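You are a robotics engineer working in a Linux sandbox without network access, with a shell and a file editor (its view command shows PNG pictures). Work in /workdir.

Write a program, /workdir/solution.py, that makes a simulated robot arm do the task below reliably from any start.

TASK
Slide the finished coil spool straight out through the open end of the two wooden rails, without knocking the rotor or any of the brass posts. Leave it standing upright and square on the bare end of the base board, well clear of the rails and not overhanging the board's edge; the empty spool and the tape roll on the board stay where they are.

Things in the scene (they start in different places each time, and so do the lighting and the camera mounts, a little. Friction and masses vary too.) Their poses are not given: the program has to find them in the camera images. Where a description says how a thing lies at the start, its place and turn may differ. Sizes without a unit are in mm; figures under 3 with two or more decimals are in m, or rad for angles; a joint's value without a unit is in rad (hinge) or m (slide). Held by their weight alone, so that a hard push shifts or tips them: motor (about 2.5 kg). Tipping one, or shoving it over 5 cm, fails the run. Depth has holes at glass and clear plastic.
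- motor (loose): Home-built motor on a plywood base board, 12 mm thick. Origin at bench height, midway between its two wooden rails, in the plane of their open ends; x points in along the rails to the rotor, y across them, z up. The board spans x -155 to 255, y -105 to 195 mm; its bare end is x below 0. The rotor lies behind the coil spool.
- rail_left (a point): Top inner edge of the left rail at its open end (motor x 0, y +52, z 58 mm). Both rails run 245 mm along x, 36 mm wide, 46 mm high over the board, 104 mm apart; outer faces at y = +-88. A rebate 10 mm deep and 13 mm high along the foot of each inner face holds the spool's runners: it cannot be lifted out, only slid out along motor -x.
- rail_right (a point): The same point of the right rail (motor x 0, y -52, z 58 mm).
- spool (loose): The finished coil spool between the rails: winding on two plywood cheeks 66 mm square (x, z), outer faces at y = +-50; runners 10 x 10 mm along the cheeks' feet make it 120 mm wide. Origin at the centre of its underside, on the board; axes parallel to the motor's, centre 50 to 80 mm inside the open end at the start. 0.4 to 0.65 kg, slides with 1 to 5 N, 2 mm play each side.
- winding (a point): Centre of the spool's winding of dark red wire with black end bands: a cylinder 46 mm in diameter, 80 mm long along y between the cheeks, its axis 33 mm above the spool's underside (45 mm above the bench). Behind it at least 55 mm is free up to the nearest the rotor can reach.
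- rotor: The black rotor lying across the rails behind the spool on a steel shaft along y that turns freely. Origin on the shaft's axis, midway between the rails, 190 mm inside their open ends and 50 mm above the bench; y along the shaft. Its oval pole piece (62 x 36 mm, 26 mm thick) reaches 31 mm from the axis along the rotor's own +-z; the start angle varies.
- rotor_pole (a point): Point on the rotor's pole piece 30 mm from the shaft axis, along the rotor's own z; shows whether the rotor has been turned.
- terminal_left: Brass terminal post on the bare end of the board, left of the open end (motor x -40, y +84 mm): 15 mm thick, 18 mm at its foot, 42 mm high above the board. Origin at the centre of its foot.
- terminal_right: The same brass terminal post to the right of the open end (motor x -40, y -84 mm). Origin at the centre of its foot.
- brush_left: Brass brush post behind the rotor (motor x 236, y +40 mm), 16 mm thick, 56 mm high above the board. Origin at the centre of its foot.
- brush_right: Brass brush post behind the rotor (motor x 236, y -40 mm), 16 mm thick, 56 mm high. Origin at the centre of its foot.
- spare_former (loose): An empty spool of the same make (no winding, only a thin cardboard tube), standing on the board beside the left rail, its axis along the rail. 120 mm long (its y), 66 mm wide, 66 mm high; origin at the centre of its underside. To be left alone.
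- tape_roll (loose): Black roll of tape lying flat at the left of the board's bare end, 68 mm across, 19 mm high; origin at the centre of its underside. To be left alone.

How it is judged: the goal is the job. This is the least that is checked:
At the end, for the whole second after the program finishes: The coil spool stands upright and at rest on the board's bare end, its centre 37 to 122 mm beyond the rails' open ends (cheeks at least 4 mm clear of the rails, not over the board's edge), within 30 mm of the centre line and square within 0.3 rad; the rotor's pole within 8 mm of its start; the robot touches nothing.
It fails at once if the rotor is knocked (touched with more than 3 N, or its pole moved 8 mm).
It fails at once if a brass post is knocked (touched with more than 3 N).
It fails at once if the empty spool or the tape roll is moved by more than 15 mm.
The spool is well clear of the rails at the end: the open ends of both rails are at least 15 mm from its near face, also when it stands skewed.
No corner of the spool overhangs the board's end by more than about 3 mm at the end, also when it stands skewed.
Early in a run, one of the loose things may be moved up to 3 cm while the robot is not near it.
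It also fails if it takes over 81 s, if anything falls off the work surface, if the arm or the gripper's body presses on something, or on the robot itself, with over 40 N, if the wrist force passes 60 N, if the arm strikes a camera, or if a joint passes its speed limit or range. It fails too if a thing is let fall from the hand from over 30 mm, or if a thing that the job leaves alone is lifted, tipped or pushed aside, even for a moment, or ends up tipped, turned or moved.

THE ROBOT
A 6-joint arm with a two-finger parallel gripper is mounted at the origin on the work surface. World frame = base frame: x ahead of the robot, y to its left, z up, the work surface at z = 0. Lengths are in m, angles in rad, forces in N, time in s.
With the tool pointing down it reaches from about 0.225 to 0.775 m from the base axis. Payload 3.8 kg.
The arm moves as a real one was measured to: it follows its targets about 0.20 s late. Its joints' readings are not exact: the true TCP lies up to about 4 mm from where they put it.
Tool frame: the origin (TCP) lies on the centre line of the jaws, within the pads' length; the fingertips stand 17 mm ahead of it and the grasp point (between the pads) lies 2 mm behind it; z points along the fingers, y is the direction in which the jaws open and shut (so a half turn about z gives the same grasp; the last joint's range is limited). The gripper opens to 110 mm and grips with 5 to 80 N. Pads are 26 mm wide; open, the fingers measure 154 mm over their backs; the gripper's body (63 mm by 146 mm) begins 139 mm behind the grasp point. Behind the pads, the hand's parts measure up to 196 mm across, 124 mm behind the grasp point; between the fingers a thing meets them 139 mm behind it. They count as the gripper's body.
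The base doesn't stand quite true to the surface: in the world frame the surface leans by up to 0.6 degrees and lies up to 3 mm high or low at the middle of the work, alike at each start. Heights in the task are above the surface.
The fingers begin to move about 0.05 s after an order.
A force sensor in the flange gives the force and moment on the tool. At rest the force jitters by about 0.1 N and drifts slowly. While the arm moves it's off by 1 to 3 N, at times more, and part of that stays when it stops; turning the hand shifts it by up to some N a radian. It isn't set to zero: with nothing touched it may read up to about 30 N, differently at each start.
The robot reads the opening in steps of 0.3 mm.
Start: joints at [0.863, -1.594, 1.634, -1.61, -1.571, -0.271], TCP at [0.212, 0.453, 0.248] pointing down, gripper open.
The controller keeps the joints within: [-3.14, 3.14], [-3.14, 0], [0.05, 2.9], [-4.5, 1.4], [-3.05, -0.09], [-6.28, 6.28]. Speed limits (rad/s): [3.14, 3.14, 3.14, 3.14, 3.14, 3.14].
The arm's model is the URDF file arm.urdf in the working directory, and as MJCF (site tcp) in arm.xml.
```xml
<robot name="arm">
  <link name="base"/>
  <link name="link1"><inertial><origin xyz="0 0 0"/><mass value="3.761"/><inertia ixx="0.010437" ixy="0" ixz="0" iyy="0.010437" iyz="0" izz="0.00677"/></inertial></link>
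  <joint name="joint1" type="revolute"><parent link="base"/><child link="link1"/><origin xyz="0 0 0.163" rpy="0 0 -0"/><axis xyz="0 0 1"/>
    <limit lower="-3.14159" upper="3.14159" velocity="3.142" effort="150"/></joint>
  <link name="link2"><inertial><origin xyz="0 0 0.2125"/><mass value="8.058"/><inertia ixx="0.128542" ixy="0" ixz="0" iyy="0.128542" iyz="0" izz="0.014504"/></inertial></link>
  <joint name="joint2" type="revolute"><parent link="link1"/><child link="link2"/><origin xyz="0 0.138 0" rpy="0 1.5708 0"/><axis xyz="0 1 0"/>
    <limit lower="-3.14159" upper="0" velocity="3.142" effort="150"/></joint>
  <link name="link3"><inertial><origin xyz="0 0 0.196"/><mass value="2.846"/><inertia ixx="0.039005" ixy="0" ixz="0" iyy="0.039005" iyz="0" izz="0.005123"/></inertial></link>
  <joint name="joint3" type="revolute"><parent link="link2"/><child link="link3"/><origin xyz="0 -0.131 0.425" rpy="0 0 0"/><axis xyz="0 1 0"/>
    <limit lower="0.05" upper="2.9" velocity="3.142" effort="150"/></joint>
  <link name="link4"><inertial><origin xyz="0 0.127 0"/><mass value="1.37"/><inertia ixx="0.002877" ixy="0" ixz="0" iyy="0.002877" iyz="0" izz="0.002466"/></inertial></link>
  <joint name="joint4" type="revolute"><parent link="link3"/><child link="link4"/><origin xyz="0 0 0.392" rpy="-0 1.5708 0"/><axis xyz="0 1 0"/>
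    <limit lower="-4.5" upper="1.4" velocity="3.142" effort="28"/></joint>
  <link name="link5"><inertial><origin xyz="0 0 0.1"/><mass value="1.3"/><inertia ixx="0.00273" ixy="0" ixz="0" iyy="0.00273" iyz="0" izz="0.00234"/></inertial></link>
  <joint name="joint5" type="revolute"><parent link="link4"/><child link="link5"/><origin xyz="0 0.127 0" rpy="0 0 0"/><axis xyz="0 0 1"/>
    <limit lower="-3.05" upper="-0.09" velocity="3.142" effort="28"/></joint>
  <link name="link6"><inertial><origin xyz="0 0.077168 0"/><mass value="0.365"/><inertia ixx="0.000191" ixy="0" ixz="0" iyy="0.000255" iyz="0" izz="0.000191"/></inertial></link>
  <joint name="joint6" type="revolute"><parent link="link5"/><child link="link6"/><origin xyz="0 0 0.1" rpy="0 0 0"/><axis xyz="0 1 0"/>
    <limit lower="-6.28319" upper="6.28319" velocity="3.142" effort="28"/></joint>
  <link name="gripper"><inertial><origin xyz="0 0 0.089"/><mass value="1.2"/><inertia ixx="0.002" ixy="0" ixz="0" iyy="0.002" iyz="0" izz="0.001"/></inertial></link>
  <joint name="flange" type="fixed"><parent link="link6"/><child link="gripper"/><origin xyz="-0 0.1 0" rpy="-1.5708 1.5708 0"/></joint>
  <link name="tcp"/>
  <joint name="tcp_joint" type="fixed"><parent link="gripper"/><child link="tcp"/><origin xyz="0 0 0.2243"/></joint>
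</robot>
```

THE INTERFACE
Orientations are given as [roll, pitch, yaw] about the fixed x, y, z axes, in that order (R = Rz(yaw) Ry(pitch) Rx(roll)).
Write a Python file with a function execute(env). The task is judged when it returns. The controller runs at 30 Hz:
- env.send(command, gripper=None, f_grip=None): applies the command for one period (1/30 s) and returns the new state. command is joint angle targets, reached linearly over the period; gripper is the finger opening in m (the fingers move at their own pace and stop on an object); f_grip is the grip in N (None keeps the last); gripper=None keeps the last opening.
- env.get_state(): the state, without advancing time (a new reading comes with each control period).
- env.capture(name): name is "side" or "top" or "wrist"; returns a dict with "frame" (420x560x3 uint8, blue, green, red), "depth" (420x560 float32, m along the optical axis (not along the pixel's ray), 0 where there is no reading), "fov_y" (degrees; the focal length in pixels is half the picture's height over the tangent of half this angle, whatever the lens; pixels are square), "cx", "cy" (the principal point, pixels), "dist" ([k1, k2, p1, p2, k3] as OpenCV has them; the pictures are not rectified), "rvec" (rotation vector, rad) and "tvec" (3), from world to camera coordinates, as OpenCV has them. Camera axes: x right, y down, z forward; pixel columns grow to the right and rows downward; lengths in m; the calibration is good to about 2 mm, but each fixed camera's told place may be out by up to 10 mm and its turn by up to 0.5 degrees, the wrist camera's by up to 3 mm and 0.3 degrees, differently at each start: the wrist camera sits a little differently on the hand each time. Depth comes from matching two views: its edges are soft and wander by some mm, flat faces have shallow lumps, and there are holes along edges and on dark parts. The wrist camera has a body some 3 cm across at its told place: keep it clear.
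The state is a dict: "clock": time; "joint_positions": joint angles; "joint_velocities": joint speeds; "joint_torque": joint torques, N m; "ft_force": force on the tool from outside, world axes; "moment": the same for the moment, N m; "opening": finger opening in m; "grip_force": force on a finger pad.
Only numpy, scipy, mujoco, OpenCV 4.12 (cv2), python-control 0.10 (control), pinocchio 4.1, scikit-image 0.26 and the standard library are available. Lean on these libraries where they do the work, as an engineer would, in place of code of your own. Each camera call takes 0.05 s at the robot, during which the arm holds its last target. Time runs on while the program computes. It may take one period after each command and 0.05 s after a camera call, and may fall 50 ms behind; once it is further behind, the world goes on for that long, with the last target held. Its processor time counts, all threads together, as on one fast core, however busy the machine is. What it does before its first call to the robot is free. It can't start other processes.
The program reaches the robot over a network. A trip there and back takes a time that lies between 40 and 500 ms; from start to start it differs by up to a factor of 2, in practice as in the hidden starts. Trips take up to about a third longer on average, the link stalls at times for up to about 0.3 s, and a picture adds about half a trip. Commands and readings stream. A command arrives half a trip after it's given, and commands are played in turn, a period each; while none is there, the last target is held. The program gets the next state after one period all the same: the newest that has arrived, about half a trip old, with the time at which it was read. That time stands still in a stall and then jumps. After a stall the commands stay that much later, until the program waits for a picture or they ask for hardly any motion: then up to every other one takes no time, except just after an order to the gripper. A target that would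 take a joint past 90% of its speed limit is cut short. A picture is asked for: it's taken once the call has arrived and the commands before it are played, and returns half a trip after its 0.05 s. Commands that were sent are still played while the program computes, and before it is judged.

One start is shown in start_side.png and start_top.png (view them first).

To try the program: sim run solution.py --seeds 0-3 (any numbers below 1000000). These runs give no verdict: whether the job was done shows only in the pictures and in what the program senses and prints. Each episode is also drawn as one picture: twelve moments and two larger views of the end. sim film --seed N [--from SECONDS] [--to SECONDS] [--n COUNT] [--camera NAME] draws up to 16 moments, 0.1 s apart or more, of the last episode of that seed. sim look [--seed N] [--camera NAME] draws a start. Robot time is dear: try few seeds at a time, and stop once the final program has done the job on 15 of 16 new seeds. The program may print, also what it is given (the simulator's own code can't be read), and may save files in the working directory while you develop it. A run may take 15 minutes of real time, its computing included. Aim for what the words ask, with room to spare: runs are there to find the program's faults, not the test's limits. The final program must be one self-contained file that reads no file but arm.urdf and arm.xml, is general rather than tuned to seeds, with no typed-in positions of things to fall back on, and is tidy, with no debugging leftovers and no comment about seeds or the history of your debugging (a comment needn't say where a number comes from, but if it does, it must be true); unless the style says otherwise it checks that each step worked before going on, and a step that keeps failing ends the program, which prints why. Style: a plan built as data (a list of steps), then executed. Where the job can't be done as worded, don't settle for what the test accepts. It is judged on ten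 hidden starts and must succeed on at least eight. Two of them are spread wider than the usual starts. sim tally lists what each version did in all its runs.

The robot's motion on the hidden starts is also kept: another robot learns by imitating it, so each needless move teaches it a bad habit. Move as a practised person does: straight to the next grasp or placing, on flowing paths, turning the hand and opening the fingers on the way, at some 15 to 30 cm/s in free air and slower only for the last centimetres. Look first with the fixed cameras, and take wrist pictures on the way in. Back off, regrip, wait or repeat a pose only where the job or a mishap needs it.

View /workdir/start_side.png

View /workdir/start_top.png

```bash
cd /workdir; ls -la; cat arm.xml; sim --help; nproc; python -V
```

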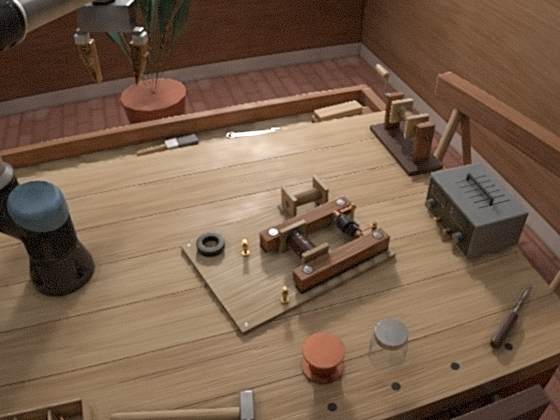

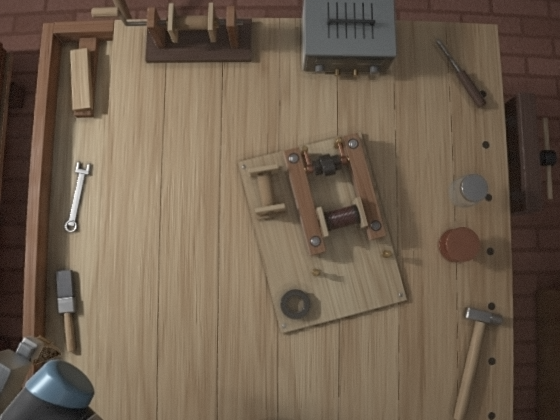

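```text
total 680
drwxr-xr-x  3 agent agent   4096 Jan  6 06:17 .
drwxr-xr-x 23 root  root    4096 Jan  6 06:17 ..
-rw-r--r--  1 agent agent   2853 Jan  1  1970 arm.urdf
-rw-r--r--  1 agent agent   1907 Jan  1  1970 arm.xml
drwxr-xr-x  2 agent agent   4096 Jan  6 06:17 pics
-rw-r--r--  1 agent agent 380642 Jan  1  1970 start_side.png
-rw-r--r--  1 agent agent 293656 Jan  1  1970 start_top.png
<mujoco model="arm">
  <compiler angle="radian" eulerseq="XYZ"/>
  <worldbody>
    <body name="link1" pos="0 0 0.163" euler="0 0 -0">
      <joint name="joint1" axis="0 0 1" range="-3.14159 3.14159" armature="2.93"/>
      <inertial pos="0 0 0" mass="3.761" fullinertia="0.010437 0.010437 0.00677 0 0 0"/>
      <body name="link2" pos="0 0.138 0" euler="0 1.5708 0">
        <joint name="joint2" axis="0 1 0" range="-3.14159 0" armature="2.94"/>
        <inertial pos="0 0 0.2125" mass="8.058" fullinertia="0.128542 0.128542 0.014504 0 0 0"/>
        <body name="link3" pos="0 -0.131 0.425" euler="0 0 0">
          <joint name="joint3" axis="0 1 0" range="0.05 2.9" armature="2.6"/>
          <inertial pos="0 0 0.196" mass="2.846" fullinertia="0.039005 0.039005 0.005123 0 0 0"/>
          <body name="link4" pos="0 0 0.392" euler="-0 1.5708 0">
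            <joint name="joint4" axis="0 1 0" range="-4.5 1.4" armature="0.307"/>
            <inertial pos="0 0.127 0" mass="1.37" fullinertia="0.002877 0.002877 0.002466 0 0 0"/>
            <body name="link5" pos="0 0.127 0" euler="0 0 0">
              <joint name="joint5" axis="0 0 1" range="-3.05 -0.09" armature="0.302"/>
              <inertial pos="0 0 0.1" mass="1.3" fullinertia="0.00273 0.00273 0.00234 0 0 0"/>
              <body name="link6" pos="0 0 0.1" euler="0 0 0">
                <joint name="joint6" axis="0 1 0" range="-6.28319 6.28319" armature="0.292"/>
                <inertial pos="0 0.077168 0" mass="0.365" fullinertia="0.000191 0.000255 0.000191 0 0 0"/>
                <body name="gripper" pos="-0 0.1 0" euler="-1.5708 1.5708 0">
                  <inertial pos="0 0 0.089" mass="1.2" diaginertia="0.002 0.002 0.001"/>
                  <site name="tcp" pos="0 0 0.2243"/>
                </body>
              </body>
            </body>
          </body>
        </body>
      </body>
    </body>
  </worldbody>
</mujoco>usage: sim [-h] {run,look,film,tally} ...

positional arguments:
  {run,look,film,tally}

options:
  -h, --help            show this help message and exit
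4
Python 3.13.15
```

```bash
cd /workdir; sim run --help; sim look --help; sim film --help; for s in 1 2 3 4 5 6; do sim look --seed $s --camera top; done; sim look --seed 1 --camera wrist; ls pics
```

```text
usage: sim run [-h] [--seeds SEEDS] [--film] program

positional arguments:
  program

options:
  -h, --help     show this help message and exit
  --seeds SEEDS
  --film
usage: sim look [-h] [--seed SEED] [--camera CAMERA]

options:
  -h, --help       show this help message and exit
  --seed SEED
  --camera CAMERA
usage: sim film [-h] [--seed SEED] [--from START] [--to STOP] [--n N]
                [--camera CAMERA]

options:
  -h, --help       show this help message and exit
  --seed SEED
  --from START
  --to STOP
  --n N
  --camera CAMERA
picture: /workdir/pics/look_1.png
picture: /workdir/pics/look_2.png
picture: /workdir/pics/look_3.png
picture: /workdir/pics/look_4.png
picture: /workdir/pics/look_5.png
picture: /workdir/pics/look_6.png
picture: /workdir/pics/look_7.png
look_1.png
look_2.png
look_3.png
look_4.png
look_5.png
look_6.png
look_7.png
```

```bash
cd /workdir; python -c "
import cv2,numpy as np
I=[cv2.imread(f'pics/look_{i}.png') for i in range(1,8)]
print([i.shape for i in I])
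cv2.imwrite('m.png',np.vstack([np.hstack(I[:3]),np.hstack(I[3:6])]))"
```

View /workdir/m.png

View /workdir/pics/look_7.png

```text
[(420, 560, 3), (420, 560, 3), (420, 560, 3), (420, 560, 3), (420, 560, 3), (420, 560, 3), (420, 560, 3)]
```

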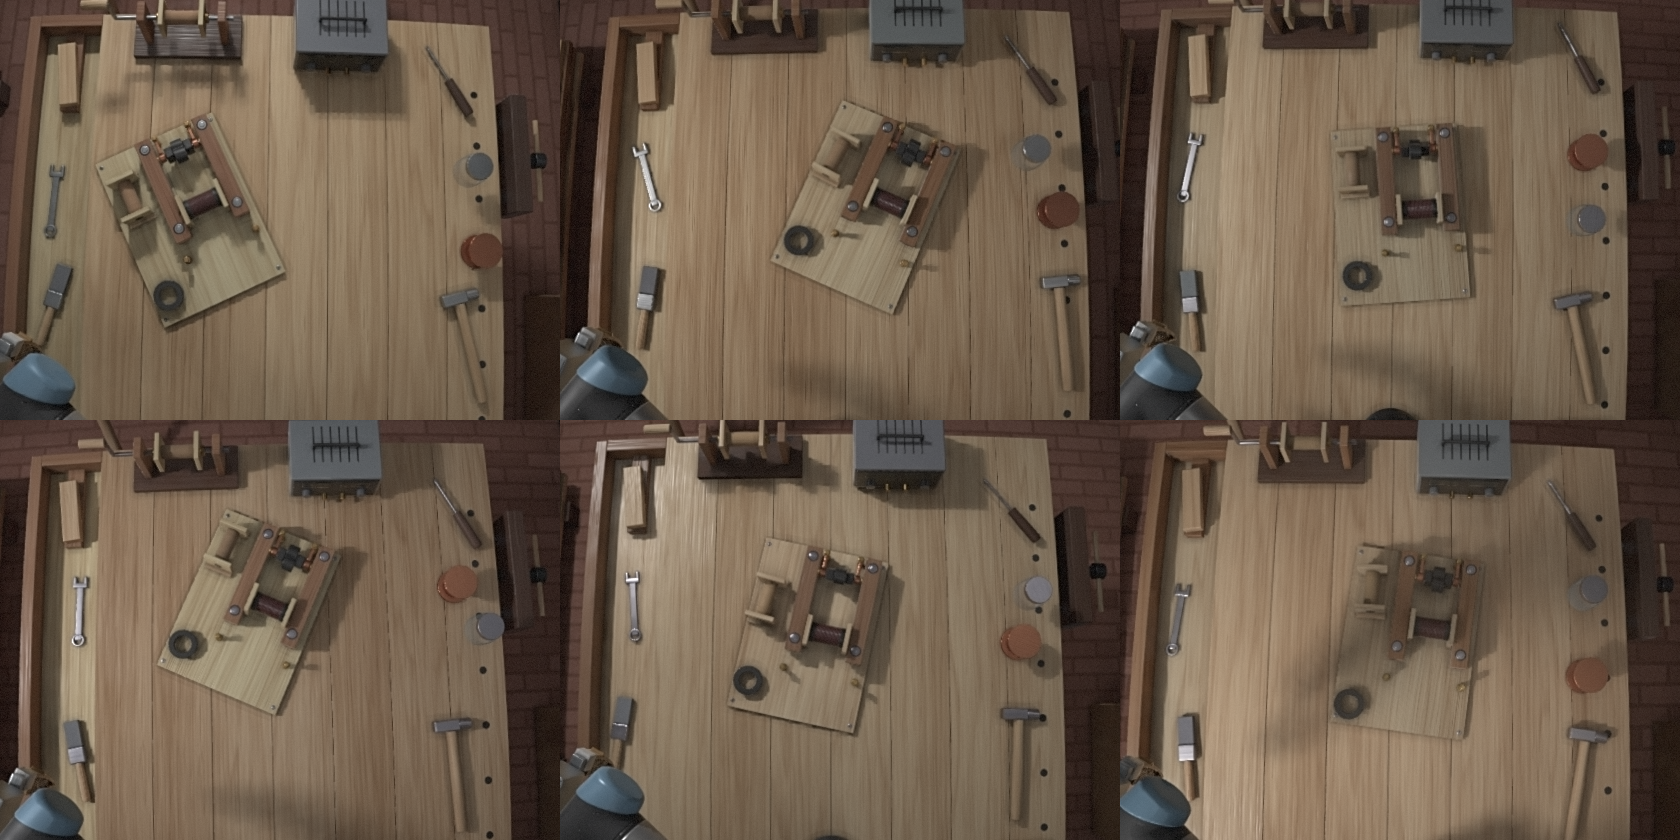

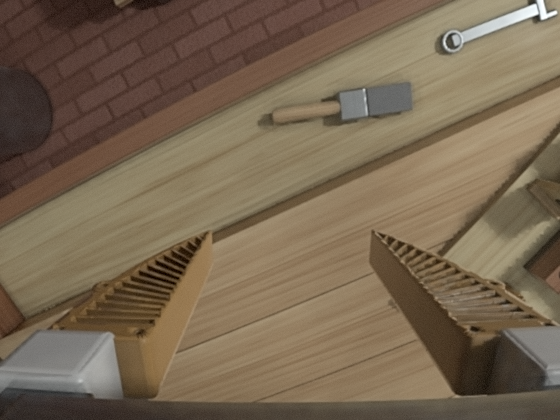

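```bash
cd /workdir; mkdir -p data; cat > grab.py <<'E'
import pickle,glob,numpy as np
def execute(env):
    s=env.get_state(); print(s)
    d={n:env.capture(n) for n in("top","side","wrist")}; d['s']=env.get_state()
    print(d['s']['clock'])
    n=len(glob.glob('/workdir/data/g*.pkl'))
    pickle.dump(d,open(f'/workdir/data/g{n}.pkl','wb'))
    for k in("top","side","wrist"): print(k,{a:b for a,b in d[k].items() if a not in('frame','depth')})
E
sim run grab.py --seeds 1-3; ls data; sim tally
```

```text
seed 1: ran (3.03 s)
  peaks (forces smoothed over 0.04 s; joint_speed as a share of its limit): {'wrist_N': 0.02, 'joint_speed': 0.0}
  printed:
    {'clock': 0.0, 'joint_positions': array([ 0.862704, -1.594296,  1.6338  , -1.610304, -1.5708  , -0.271296]), 'joint_velocities': array([-0.00043296,  0.00074028, -0.00262993, -0.00020616,  0.0034609 ,
            0.00247113]), 'joint_torque': array([ 2.44059833e-01, -2.39262492e+01, -2.45168272e+01, -2.78215684e+00,
            1.58269049e-02,  5.46022913e-03]), 'ft_force': array([ 0.71883072, -4.99669937, -2.212875  ]), 'moment': array([ 0.01344999, -0.02097502,  0.06879658]), 'grip_force': 0.0, 'opening': 0.110484}
    1.575
    top {'fov_y': 43.379579779064926, 'cx': 277.8550180135534, 'cy': 209.82259138400914, 'dist': array([-0.1436063,  0.       ,  0.       ,  0.       ,  0.       ]), 'rvec': array([ 2.17632663, -2.14259758,  0.16896678]), 'tvec': array([-0.02119664,  0.55248629,  1.13879714])}
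    side {'fov_y': 42.47025148652222, 'cx': 284.02900563132937, 'cy': 208.31395728771773, 'dist': array([-0.17461853,  0.        ,  0.        ,  0.        ,  0.        ]), 'rvec': array([ 2.24486215, -0.32065825,  0.15090793]), 'tvec': array([-0.51566294,  0.1564979 ,  1.2391073 ])}
    wrist {'fov_y': 63.87358033042597, 'cx': 274.3823040182154, 'cy': 208.78965014365141, 'dist': array([-0.0723326,  0.       ,  0.       ,  0.       ,  0.       ]), 'rvec': array([-2.8256933 ,  0.62838847,  0.07881308]), 'tvec': array([0.01371708, 0.45105248, 0.58357291])}
seed 2: ran (3.18 s)
  peaks (forces smoothed over 0.04 s; joint_speed as a share of its limit): {'wrist_N': 0.02, 'joint_speed': 0.0}
  printed:
    {'clock': 0.0, 'joint_positions': array([ 0.862704, -1.594296,  1.6338  , -1.610304, -1.5708  , -0.271296]), 'joint_velocities': array([-0.0008227 , -0.00121105,  0.00202642,  0.00105156,  0.00194651,
           -0.00255401]), 'joint_torque': array([ 2.42799997e-01, -2.39314565e+01, -2.45199819e+01, -2.78315191e+00,
            9.83495075e-03, -4.29636959e-03]), 'ft_force': array([-0.20687497, -1.8107689 , -7.38448204]), 'moment': array([-0.04392731, -0.09690014,  0.02657805]), 'grip_force': 0.0, 'opening': 0.110484}
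    1.675
    top {'fov_y': 43.379579779064926, 'cx': 277.8550180135534, 'cy': 209.82259138400914, 'dist': array([-0.1436063,  0.       ,  0.       ,  0.       ,  0.       ]), 'rvec': array([ 2.13647048, -2.13703745,  0.10414286]), 'tvec': array([0.01959502, 0.54929166, 1.14692249])}
    side {'fov_y': 42.47025148652222, 'cx': 284.02900563132937, 'cy': 208.31395728771773, 'dist': array([-0.17461853,  0.        ,  0.        ,  0.        ,  0.        ]), 'rvec': array([ 2.2358353 , -0.30925133,  0.18857405]), 'tvec': array([-0.53001911,  0.17420077,  1.22394487])}
    wrist {'fov_y': 63.87358033042597, 'cx': 274.3823040182154, 'cy': 208.78965014365141, 'dist': array([-0.0723326,  0.       ,  0.       ,  0.       ,  0.       ]), 'rvec': array([-2.82569338,  0.62838851,  0.07881305]), 'tvec': array([0.0137141 , 0.45105312, 0.58357354])}
seed 3: ran (2.95 s)
  peaks (forces smoothed over 0.04 s; joint_speed as a share of its limit): {'wrist_N': 0.02, 'joint_speed': 0.0}
  printed:
    {'clock': 0.0, 'joint_positions': array([ 0.862704, -1.594296,  1.6338  , -1.610304, -1.5708  , -0.271296]), 'joint_velocities': array([-0.00133741,  0.00175091,  0.00038098,  0.0016737 , -0.00056468,
           -0.00182006]), 'joint_torque': array([ 2.37855632e-01, -2.39402054e+01, -2.45213128e+01, -2.77652430e+00,
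            1.26226277e-02, -8.88177418e-04]), 'ft_force': array([2.45224979, 0.0699968 , 0.38498768]), 'moment': array([-0.01029016, -0.02791381,  0.02248897]), 'grip_force': 0.0, 'opening': 0.110484}
    1.5
    top {'fov_y': 43.379579779064926, 'cx': 277.8550180135534, 'cy': 209.82259138400914, 'dist': array([-0.1436063,  0.       ,  0.       ,  0.       ,  0.       ]), 'rvec': array([ 2.18744267, -2.15522271,  0.09322591]), 'tvec': array([-0.02449516,  0.53346482,  1.19775591])}
    side {'fov_y': 42.47025148652222, 'cx': 284.02900563132937, 'cy': 208.31395728771773, 'dist': array([-0.17461853,  0.        ,  0.        ,  0.        ,  0.        ]), 'rvec': array([ 2.25693524, -0.29805413,  0.16722131]), 'tvec': array([-0.52056163,  0.1444024 ,  1.22408271])}
    wrist {'fov_y': 63.87358033042597, 'cx': 274.3823040182154, 'cy': 208.78965014365141, 'dist': array([-0.0723326,  0.       ,  0.       ,  0.       ,  0.       ]), 'rvec': array([-2.82569313,  0.62838857,  0.07881308]), 'tvec': array([0.013717  , 0.4510524 , 0.58357296])}
3 run
g0.pkl
g1.pkl
g2.pkl
version 1, grab.py: 3 runs, on seeds 1-3; peak wrist force 0 N, highest fall 0 mm, largest shift of a thing to be left alone 0 mm
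The program as it stands hasn't run.
```

```bash
cd /workdir; cat > viz.py <<'E'
import pickle,cv2,numpy as np,mujoco
from scipy.spatial.transform import Rotation as Ro
def cloud(c):
    h,w=c['depth'].shape;f=h/2/np.tan(np.radians(c['fov_y'])/2)
    K=np.array([[f,0,c['cx']],[0,f,c['cy']],[0,0,1]])
    uv=np.stack(np.meshgrid(np.arange(w),np.arange(h)),-1).reshape(-1,1,2).astype(np.float32)
    n=cv2.undistortPoints(uv,K,c['dist']).reshape(h,w,2)
    P=np.dstack([n,np.ones((h,w))])*c['depth'][...,None]
    R=cv2.Rodrigues(c['rvec'])[0]
    return (P-c['tvec'])@R
def hv(c,lo=-.01,hi=.09):
    z=cloud(c)[...,2]
    im=cv2.applyColorMap(np.clip((z-lo)/(hi-lo)*255,0,255).astype(np.uint8),cv2.COLORMAP_TURBO); im[c['depth']==0]=0
    return im
if __name__=='__main__':
    d=pickle.load(open('data/g0.pkl','rb'))
    m=mujoco.MjModel.from_xml_path('arm.xml');D=mujoco.MjData(m);D.qpos[:]=d['s']['joint_positions'];mujoco.mj_kinematics(m,D)
    Rt=D.site_xmat[0].reshape(3,3);pt=D.site_xpos[0];print(Rt,pt)
    for k in('top','side','wrist'):
        c=d[k];R=cv2.Rodrigues(c['rvec'])[0];p=-R.T@c['tvec'];print(k,p)
    print(Rt.T@(p-pt),Rt.T@R.T)
    r=lambda a:cv2.resize(a,None,fx=1.5,fy=1.5,interpolation=cv2.INTER_NEAREST)
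    cv2.imwrite('m.png',np.vstack([np.hstack([r(d[k]['frame']),r(hv(d[k]))]) for k in('top','side')]))
    P=cloud(d['wrist']);T=(P-pt)@Rt
    ok=(d['wrist']['depth']>0)&(T[...,2]<.03)
    for z in np.arange(-.12,.02,.01):
        s=ok&(abs(T[...,2]-z)<.003)&(T[...,1]>0)
        if s.sum()>5:print(round(z,3),np.percentile(T[s][:,:2],[2,98],axis=0).T.round(4).tolist())
E
python viz.py
```

View /workdir/m.png

```text
[[-4.23052957e-01 -9.06104958e-01 -2.92719102e-06]
 [-9.06104958e-01  4.23052957e-01 -3.62522648e-06]
 [ 4.52319251e-06  1.11867951e-06 -1.00000000e+00]] [0.21151477 0.45305609 0.24809935]
top [ 0.42159032 -0.02491908  1.24154927]
side [ 0.25648535 -0.94672139  0.91002683]
wrist [0.23408088 0.53324102 0.45282886]
[-0.0822017   0.01347544 -0.20472987] [[ 7.72469293e-04  9.68485059e-01  2.49070461e-01]
 [-9.99999583e-01  8.69449917e-04 -2.79359836e-04]
 [-4.87110119e-04 -2.49070142e-01  9.68485326e-01]]
-0.12 [[-0.0146, 0.0014], [0.0663, 0.0949]]
-0.11 [[-0.0144, 0.0113], [0.0561, 0.094]]
-0.1 [[-0.0129, 0.0112], [0.0545, 0.0932]]
-0.09 [[-0.0125, 0.011], [0.0545, 0.0928]]
-0.08 [[-0.0128, 0.0118], [0.0545, 0.096]]
-0.07 [[-0.0126, 0.0123], [0.0547, 0.0924]]
-0.06 [[-0.0125, 0.0128], [0.0546, 0.0944]]
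-0.05 [[-0.0124, 0.0131], [0.0545, 0.088]]
-0.04 [[-0.012, 0.0138], [0.0546, 0.0922]]
-0.03 [[-0.0122, 0.0118], [0.0549, 0.0897]]
-0.02 [[-0.0119, 0.0173], [0.0549, 0.0958]]
-0.01 [[-0.0121, 0.0173], [0.0547, 0.0993]]
-0.0 [[-0.0117, 0.0289], [0.0544, 0.1022]]
0.01 [[-0.0116, 0.0164], [0.0545, 0.0731]]
```

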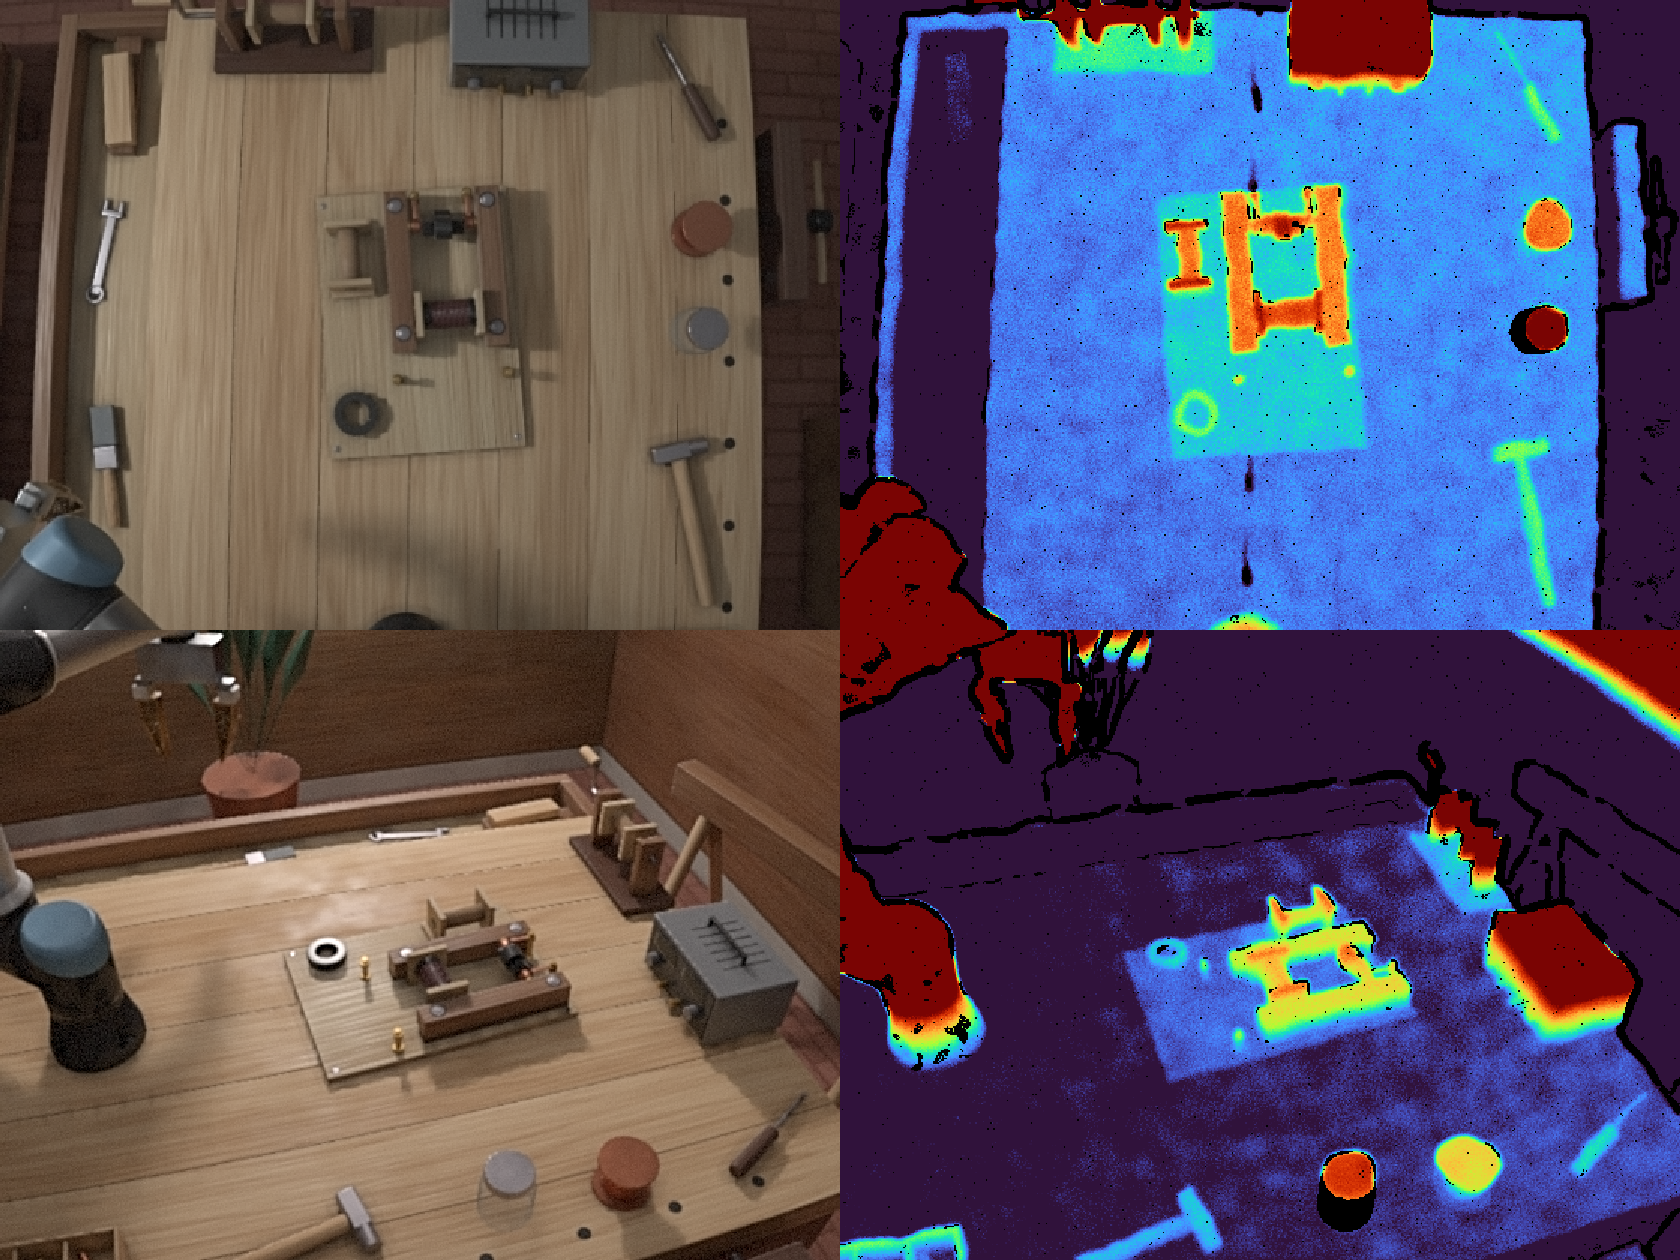

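```bash
cd /workdir; cat > solution.py <<'E'
"""Slide the coil spool out of the motor's rails onto the bare end of the base board.

A fixed camera finds the motor, and one wrist picture on the way in measures motor and spool.
The hand takes the winding from above, jaws along the rails, draws it out along the board and
lets go. A last wrist picture checks the result. PLAN, at the end of the file, lists the steps.
"""
import os
from collections import namedtuple

import cv2
import mujoco
import numpy as np
from scipy.interpolate import BPoly
from scipy.optimize import least_squares
from scipy.spatial.transform import Rotation, Slerp

# ---- The parts, in m. A box is (lowest corner, highest corner).
BOARD_TOP = 0.012
RAIL_TOP = 0.058
BOARD = ((-0.155, -0.105, 0.0), (0.255, 0.195, BOARD_TOP))                  # motor frame
RAILS = (((0.0, 0.052, BOARD_TOP), (0.245, 0.088, RAIL_TOP)),
         ((0.0, -0.088, BOARD_TOP), (0.245, -0.052, RAIL_TOP)))
ROTOR_REACH_X = 0.159
SPOOL_HALF = np.array([0.033, 0.060])                                       # spool frame
CHEEKS = (((-0.033, 0.040, 0.0), (0.033, 0.050, 0.066)),
          ((-0.033, -0.050, 0.0), (0.033, -0.040, 0.066)))
WINDING_Z = 0.033
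WINDING_RADIUS = 0.023
WINDING_HALF_LENGTH = 0.040

# ---- The goal, in the motor frame.
GOAL_X = -0.088
MIN_RAIL_GAP = 0.025
MIN_EDGE_GAP = 0.010
MAX_OFF_CENTRE = 0.015
MAX_SKEW = 0.12

# ---- Handling. Heights are the TCP's above the bench.
PERIOD = 1 / 30
ARM_LAG = 0.2
HOVER_Z = 0.150
GRASP_Z = BOARD_TOP + WINDING_Z - 0.003
OPEN = 0.072                # clears the winding and keeps the rear finger away from the rotor
GRIP_FORCE = 12.0           # light, so that the pads slip before the rails are forced
FREE_SPEED = 0.30           # peak speeds
DESCENT_SPEED = 0.16
SLIDE_SPEED = 0.11
TURN_SPEED = 1.2
ACCELERATION = 0.7
BUMP_FORCE = 12.0
JAM_FORCE = 20.0
MAX_TRIES = 3

# ---- Vision.
SEARCH_CELL = 0.006
FIT_TOLERANCE = 0.004


class StepFailed(Exception):
    """A step did not achieve what it was for; the message says how."""


def require(condition, reason):
    if not condition:
        raise StepFailed(reason)


# ======================================================================== geometry

def pose(position=(0, 0, 0), rotvec=(0, 0, 0)):
    frame = np.eye(4)
    frame[:3, :3] = cv2.Rodrigues(np.array(rotvec, float))[0]
    frame[:3, 3] = position
    return frame


def flat_pose(x, y, yaw, z=0.0):
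    return pose((x, y, z), (0, 0, yaw))


def yaw_of(frame):
    return np.arctan2(frame[1, 0], frame[0, 0])


def into(frame, points):
    """The points' coordinates in the given frame."""
    return (points - frame[:3, 3]) @ frame[:3, :3]


def over(box, points, margin=0.0):
    """Which points lie within the box's outline, grown by margin, as seen from above."""
    (x0, y0, _), (x1, y1, _) = box
    x, y = points[..., 0], points[..., 1]
    return (x > x0 - margin) & (x < x1 + margin) & (y > y0 - margin) & (y < y1 + margin)


def solid_distance(excess):
    """Signed distance to a solid, from how far the points exceed each of its half sizes."""
    return np.linalg.norm(np.maximum(excess, 0), axis=1) + np.minimum(excess.max(axis=1), 0)


def box_distance(box, points):
    return solid_distance(np.maximum(box[0] - points, points - box[1]))


def motor_distance(points):
    return np.min([box_distance(box, points) for box in (BOARD, *RAILS)], axis=0)


def spool_distance(points):
    radial = np.hypot(points[:, 0], points[:, 2] - WINDING_Z) - WINDING_RADIUS
    winding = solid_distance(np.c_[radial, abs(points[:, 1]) - WINDING_HALF_LENGTH])
    return np.min([winding] + [box_distance(box, points) for box in CHEEKS], axis=0)


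# ======================================================================== vision

def point_cloud(picture, stride=2):
    """World points of a picture's depth readings."""
    depth = picture["depth"]
    focal = depth.shape[0] / 2 / np.tan(np.radians(picture["fov_y"]) / 2)
    lens = np.array([[focal, 0, picture["cx"]], [0, focal, picture["cy"]], [0, 0, 1]])
    rows, cols = (stride * index for index in np.nonzero(depth[::stride, ::stride] > 0))
    require(len(rows) > 1000, "the camera gives no depth")
    pixels = np.c_[cols, rows].astype(np.float32)[:, None]
    rays = cv2.undistortPoints(pixels, lens, np.asarray(picture["dist"], float))[:, 0]
    points = np.c_[rays, np.ones(len(rays))] * depth[rows, cols, None]
    return into(pose(np.ravel(picture["tvec"]), np.ravel(picture["rvec"])), points)


def thin(points, count):
    return points[::max(1, len(points) // count)]


def main_plane(points):
    """A frame lying in the roughly level plane that holds most of the points."""
    require(len(points) > 300, "too little of the work surface is in view")
    points = thin(points, 2000)
    centre = np.median(points, axis=0)
    x, y, z = (points - centre).T
    slope_x, slope_y, lift = least_squares(lambda p: p[0] * x + p[1] * y + p[2] - z, np.zeros(3),
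                                           loss="cauchy", f_scale=0.002).x
    return pose(centre + (0, 0, lift), (slope_y, -slope_x, 0))


def height_layers(height):
    """Sort heights above the bench into three layers: bench, board, rail."""
    return np.stack([abs(height) < BOARD_TOP / 2, abs(height - BOARD_TOP) < BOARD_TOP / 2,
                     abs(height - RAIL_TOP) < 0.012], axis=-1).astype(np.float32)


def motor_template(yaw, reach):
    """Weights, summing to one, of where each height layer is expected round a turned motor."""
    axis = np.arange(-reach, reach + 1) * SEARCH_CELL
    x, y = np.meshgrid(axis, axis, indexing="ij")
    cells = into(flat_pose(0, 0, yaw), np.dstack([x, y, 0 * x]))
    rails = over(RAILS[0], cells) | over(RAILS[1], cells)
    bench = over(BOARD, cells, 0.02) & ~over(BOARD, cells)
    board = over(BOARD, cells) & ~rails
    return np.dstack([share * mask / mask.sum() for share, mask in
                      ((0.2, bench), (0.3, board), (0.5, rails))]).astype(np.float32)


def search_motor(points, bench, span, yaws):
    """Best template match within span of the bench frame's origin: (motor pose, score)."""
    reach = int(0.35 / SEARCH_CELL)
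    free = int(span / SEARCH_CELL)
    size = 2 * (reach + free) + 1
    local = into(bench, points)
    cells = np.round(local[:, :2] / SEARCH_CELL).astype(int) + reach + free
    keep = ((cells >= 0) & (cells < size)).all(axis=1) & (local[:, 2] < 0.1)
    height = np.full((size, size), -1.0)
    np.maximum.at(height, tuple(cells[keep].T), local[keep, 2])
    layers = height_layers(height)
    matches = []
    for yaw in yaws:
        scores = cv2.matchTemplate(layers, motor_template(yaw, reach), cv2.TM_CCORR)
        _, score, _, (col, row) = cv2.minMaxLoc(scores)
        matches.append((score, (row - free) * SEARCH_CELL, (col - free) * SEARCH_CELL, yaw))
    score, *place = max(matches)
    return bench @ flat_pose(*place), score


def fit_motor(points, motor):
    """Refine the motor's pose on the points of its board and rails."""
    for gate in (0.012, 0.005):
        local = into(motor, points)
        local = local[over(BOARD, local, -0.008) & (local[:, 2] < RAIL_TOP + gate)]
        local = local[abs(motor_distance(local)) < gate]
        on_rails = local[:, 2] > BOARD_TOP + 0.016
        require(on_rails.sum() > 100, "too little of the rails is in view")
        local = np.vstack([thin(local[on_rails], 1500), thin(local[~on_rails], 500)])
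        step = least_squares(lambda p: motor_distance(into(pose(p[:3], p[3:]), local)), np.zeros(6),
                             loss="cauchy", f_scale=0.0015, x_scale=[1, 1, 1, 8, 8, 8],
                             ftol=1e-4, max_nfev=15).x
        motor = motor @ pose(step[:3], step[3:])
    return motor


def fit_spool(points, motor):
    """The spool's (x, y, yaw) in the motor frame, from what stands in its lane above the rails."""
    local = into(motor, points)
    lane = ((BOARD[0][0] - 0.03, -0.051, 0), (ROTOR_REACH_X - 0.015, 0.051, 0))
    local = local[over(lane, local) & (local[:, 2] > BOARD_TOP + WINDING_Z) & (local[:, 2] < 0.085)]
    top = local[local[:, 2] > RAIL_TOP + 0.004]
    require(len(top) > 30, "no spool is in view between the rails or on the bare end")
    start = np.median(top[:, 0])
    local = thin(local[abs(local[:, 0] - start) < 0.05], 1200)
    fit = least_squares(lambda p: spool_distance(into(flat_pose(*p, BOARD_TOP), local)),
                        [start, 0, 0], loss="cauchy", f_scale=0.002, x_scale=[1, 1, 25],
                        ftol=1e-4, max_nfev=25)
    require(np.mean(abs(fit.fun) < FIT_TOLERANCE) > 0.6, "what is in view is not an upright spool")
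    return fit.x


def locate_from_afar(picture):
    """Motor pose and spool place from a fixed camera, with nothing known beforehand."""
    points = point_cloud(picture)
    radius = np.hypot(points[:, 0], points[:, 1])
    points = points[(radius > 0.15) & (radius < 1.0) & (abs(points[:, 2]) < 0.12)]
    bench = main_plane(points[abs(points[:, 2]) < 0.03])
    motor, score = search_motor(points, bench, 0.4, np.radians(np.arange(-180, 180, 8)))
    require(score > 0.45, "the motor is not in view")
    motor = fit_motor(points, motor)
    return motor, fit_spool(points, motor)


def locate_from_near(picture, guess):
    """Motor pose and spool place from the wrist camera; the motor may be some cm off the guess."""
    points = point_cloud(picture)
    local = into(guess, points)
    board = main_plane(points[over(BOARD, local, -0.03) & (abs(local[:, 2] - BOARD_TOP) < 0.025)])
    x, y, _ = into(board, guess[:3, 3])
    bench = board @ flat_pose(x, y, yaw_of(guess), -BOARD_TOP)
    motor, score = search_motor(points, bench, 0.07, np.radians(np.arange(-15, 16, 3)))
    require(score > 0.35, "the motor is not under the hand")
    motor = fit_motor(points, motor)
    return motor, fit_spool(points, motor)


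# ======================================================================== the arm

class Arm:
    """Streams smooth Cartesian moves and keeps the last target and the newest state."""

    def __init__(self, env):
        folder = os.path.dirname(os.path.abspath(__file__))
        self.model = mujoco.MjModel.from_xml_path(os.path.join(folder, "arm.xml"))
        self.data = mujoco.MjData(self.model)
        self.env = env
        self.state = env.get_state()
        self.target = np.array(self.state["joint_positions"])

    def tcp(self, joints):
        self.data.qpos[:] = joints
        mujoco.mj_kinematics(self.model, self.data)
        frame = pose(self.data.site_xpos[0])
        frame[:3, :3] = self.data.site_xmat[0].reshape(3, 3)
        return frame

    def solve(self, goal, joints):
        """Joint angles for a TCP pose, by Newton steps from nearby angles."""
        jacobian = np.zeros((6, 6))
        for _ in range(20):
            now = self.tcp(joints)
            turn = Rotation.from_matrix(goal[:3, :3] @ now[:3, :3].T).as_rotvec()
            error = np.r_[goal[:3, 3] - now[:3, 3], turn]
            if np.linalg.norm(error) < 1e-5:
                return joints
            mujoco.mj_comPos(self.model, self.data)
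            mujoco.mj_jacSite(self.model, self.data, jacobian[:3], jacobian[3:], 0)
            joints = joints + np.linalg.lstsq(jacobian, error, rcond=1e-4)[0]
            joints = np.clip(joints, *self.model.jnt_range.T)
        raise StepFailed("the arm cannot reach there")

    def path(self, goal, speed, via=()):
        """Poses, a period apart, along the Bezier curve to goal with control points via."""
        start = self.tcp(self.target)
        controls = np.array([start[:3, 3], *via, goal[:3, 3]])
        curve = BPoly(controls[:, None], [0, 1])(np.linspace(0, 1, 200))
        arc = np.r_[0, np.cumsum(np.linalg.norm(np.diff(curve, axis=0), axis=1))]
        ends = Rotation.from_matrix([start[:3, :3], goal[:3, :3]])
        length = max(arc[-1], (ends[1] * ends[0].inv()).magnitude() * speed / TURN_SPEED, 1e-3)
        ramp = max(np.pi / 2 * speed / ACCELERATION, 0.45)
        duration = max(length / speed + ramp, 2 * ramp)
        time = np.arange(PERIOD / 2, duration, PERIOD)
        pace = np.sin(np.pi / 2 * np.minimum(np.minimum(time, duration - time) / ramp, 1)) ** 2
        progress = np.clip(np.cumsum(pace) / pace.sum(), 0, 1)
        frames = np.tile(np.eye(4), (len(progress), 1, 1))
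        frames[:, :3, :3] = Slerp([0, 1], ends)(progress).as_matrix()
        frames[:, :3, 3] = np.transpose([np.interp(progress * arc[-1], arc, c) for c in curve.T])
        return frames

    def send(self, gripper=None):
        self.state = self.env.send(self.target, gripper=gripper, f_grip=GRIP_FORCE)

    def move(self, goal, speed, via=(), gripper=None, force_limit=np.inf):
        """Move the TCP to goal; stop where the arm is if the force grows by force_limit."""
        at_rest = np.array(self.state["ft_force"])
        for frame in self.path(goal, speed, via):
            self.target = self.solve(frame, self.target)
            self.send(gripper)
            gripper = None
            force = np.linalg.norm(self.state["ft_force"] - at_rest)
            require(force < force_limit, f"the hand met {force:.0f} N on the way")

    def hold(self, seconds):
        for _ in range(round(seconds / PERIOD)):
            self.send()

    def wait_for(self, condition, reason, timeout=2.5):
        """Hold the target until a state meets the condition."""
        for _ in range(round(timeout / PERIOD)):
            if condition(self.state):
                return
            self.send()
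        raise StepFailed(reason)


# ======================================================================== the steps

class Job:
    """The steps of the job. Each checks its own result and raises StepFailed if it is bad."""

    def __init__(self, env):
        self.env = env
        self.arm = Arm(env)
        self.motor = None       # pose in the world
        self.spool = None       # (x, y, yaw) in the motor frame

    def hand_at(self, x, y, z):
        """Hand pose at a place in the motor frame: pointing down, jaws along the rails."""
        now = self.arm.tcp(self.arm.target)
        side = np.copysign(1, now[:3, 1] @ self.motor[:3, 0])
        return self.motor @ pose((x, y, z), np.pi * np.array([1, side, 0]) / np.sqrt(2))

    def hand_place(self):
        """The TCP's target in the motor frame."""
        return into(self.motor, self.arm.tcp(self.arm.target)[:3, 3])

    def above(self, frame, height):
        return frame[:3, 3] + height * self.motor[:3, 2]

    @staticmethod
    def holds_winding(state):
        return (abs(state["opening"] - 2 * WINDING_RADIUS) < 0.006
                and state["grip_force"] > GRIP_FORCE / 3)

    def survey(self):
        try:
            self.motor, self.spool = locate_from_afar(self.env.capture("top"))
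        except StepFailed:
            self.motor, self.spool = locate_from_afar(self.env.capture("side"))

    def approach(self):
        hover = self.hand_at(*self.spool[:2], HOVER_Z)
        drop = max(self.hand_place()[2] - HOVER_Z, 0)
        self.arm.move(hover, FREE_SPEED, via=[self.above(hover, drop)], gripper=OPEN,
                      force_limit=JAM_FORCE)

    def measure(self):
        self.motor, self.spool = locate_from_near(self.env.capture("wrist"), self.motor)

    def descend(self):
        grasp = self.hand_at(*self.spool[:2], GRASP_Z)
        drop = HOVER_Z - GRASP_Z
        via = [self.above(grasp, share * drop) for share in (0.85, 0.7, 0.4)]
        self.arm.move(grasp, DESCENT_SPEED, via=via, force_limit=BUMP_FORCE)

    def grip(self):
        self.arm.hold(ARM_LAG / 2)
        self.arm.send(gripper=0.0)
        self.arm.wait_for(self.holds_winding, "the fingers did not close on the winding")

    def slide(self):
        self.arm.move(self.hand_at(GOAL_X, 0, GRASP_Z), SLIDE_SPEED, force_limit=JAM_FORCE)
        self.arm.hold(ARM_LAG)
        require(self.holds_winding(self.arm.state), "the winding slipped out of the fingers")

    def release(self):
        self.arm.send(gripper=OPEN)
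        self.arm.wait_for(lambda state: state["opening"] > 2 * WINDING_RADIUS + 0.008,
                          "the fingers did not open")

    def rise(self):
        self.arm.move(self.hand_at(*self.hand_place()[:2], HOVER_Z), FREE_SPEED * 2 / 3)

    def verify(self):
        self.measure()
        x, y, skew = self.spool
        extent = SPOOL_HALF @ np.abs([np.cos(skew), np.sin(skew)])
        rail_gap, edge_gap = -x - extent, x - extent - BOARD[0][0]
        report = (f"the spool stands {rail_gap * 1e3:.0f} mm from the rails, {edge_gap * 1e3:.0f} mm "
                  f"from the board's end, {y * 1e3:.0f} mm off centre, {skew:.2f} rad off square")
        require(rail_gap > MIN_RAIL_GAP and edge_gap > MIN_EDGE_GAP
                and abs(y) < MAX_OFF_CENTRE and abs(skew) < MAX_SKEW, report)
        print(f"Done: {report}.")

    def back_off(self):
        """After a mishap low down: let go and rise to where the wrist camera sees the work."""
        self.release()
        self.rise()


# A step that fails runs its recovery, if it has one; the plan goes on from the step resume names.
Step = namedtuple("Step", "name action recovery resume")
PLAN = [
    Step("find the motor", Job.survey, None, "find the motor"),
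    Step("move over the spool", Job.approach, None, "find the motor"),
    Step("measure the spool", Job.measure, None, "measure the spool"),
    Step("descend round the winding", Job.descend, Job.back_off, "measure the spool"),
    Step("grip the winding", Job.grip, Job.back_off, "measure the spool"),
    Step("slide the spool out", Job.slide, Job.back_off, "measure the spool"),
    Step("let go", Job.release, None, "let go"),
    Step("rise clear", Job.rise, None, "rise clear"),
    Step("check the result", Job.verify, None, "measure the spool"),
]


def execute(env):
    job = Job(env)
    names = [step.name for step in PLAN]
    failures = dict.fromkeys(names, 0)
    index = 0
    while index < len(PLAN):
        step = PLAN[index]
        try:
            step.action(job)
            index += 1
            continue
        except StepFailed as reason:
            print(f"Step '{step.name}' failed: {reason}.")
        failures[step.name] += 1
        try:
            if step.recovery:
                step.recovery(job)
            require(failures[step.name] < MAX_TRIES, f"'{step.name}' failed {MAX_TRIES} times")
        except StepFailed as reason:
            print(f"Giving up: {reason}.")
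            return
        index = names.index(step.resume)
E
cat > off.py <<'E'
import pickle,glob,time,numpy as np,solution as S
np.set_printoptions(precision=4,suppress=True)
o=S.search_motor
def sm(*a):
    t=time.process_time();r=o(*a);print('   score',round(r[1],2),round(time.process_time()-t,2));return r
S.search_motor=sm
for f in sorted(glob.glob('data/g*.pkl')):
    d=pickle.load(open(f,'rb'))
    for k in('top','side'):
        t=time.process_time()
        try:
            m,s=S.locate_from_afar(d[k]);print(f,k,m[:3,3],round(np.degrees(S.yaw_of(m)),2),m[:3,2],s,time.process_time()-t)
        except S.StepFailed as e:print(f,k,e)
E
python off.py
```

```text
   score 0.82 1.79
data/g0.pkl top [ 0.4821 -0.0662  0.0068] 4.08 [-0.0034 -0.0023  1.    ] [ 0.0511 -0.0013  0.0482] 1.9039896169999997
   score 0.56 1.56
data/g0.pkl side [ 0.4909 -0.0549 -0.0097] 3.69 [-0.0054  0.0043  1.    ] [0.0546 0.0001 0.0305] 1.656461556
   score 0.81 1.58
data/g1.pkl top [ 0.5124  0.1315 -0.0028] 25.33 [-0.0077 -0.0093  0.9999] [ 0.0595 -0.0001  0.0134] 1.6890444250000005
   score 0.44 1.63
data/g1.pkl side the motor is not in view
   score 0.78 1.73
data/g2.pkl top [ 0.5032 -0.0657  0.0062] -24.07 [-0.0082 -0.0052  1.    ] [ 0.0675 -0.0008 -0.003 ] 1.889519804999999
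   score 0.55 1.75
data/g2.pkl side [ 0.5087 -0.0636  0.005 ] -23.4 [-0.0146 -0.0084  0.9999] [ 0.0611  0.0009 -0.0312] 1.9196448549999996
```

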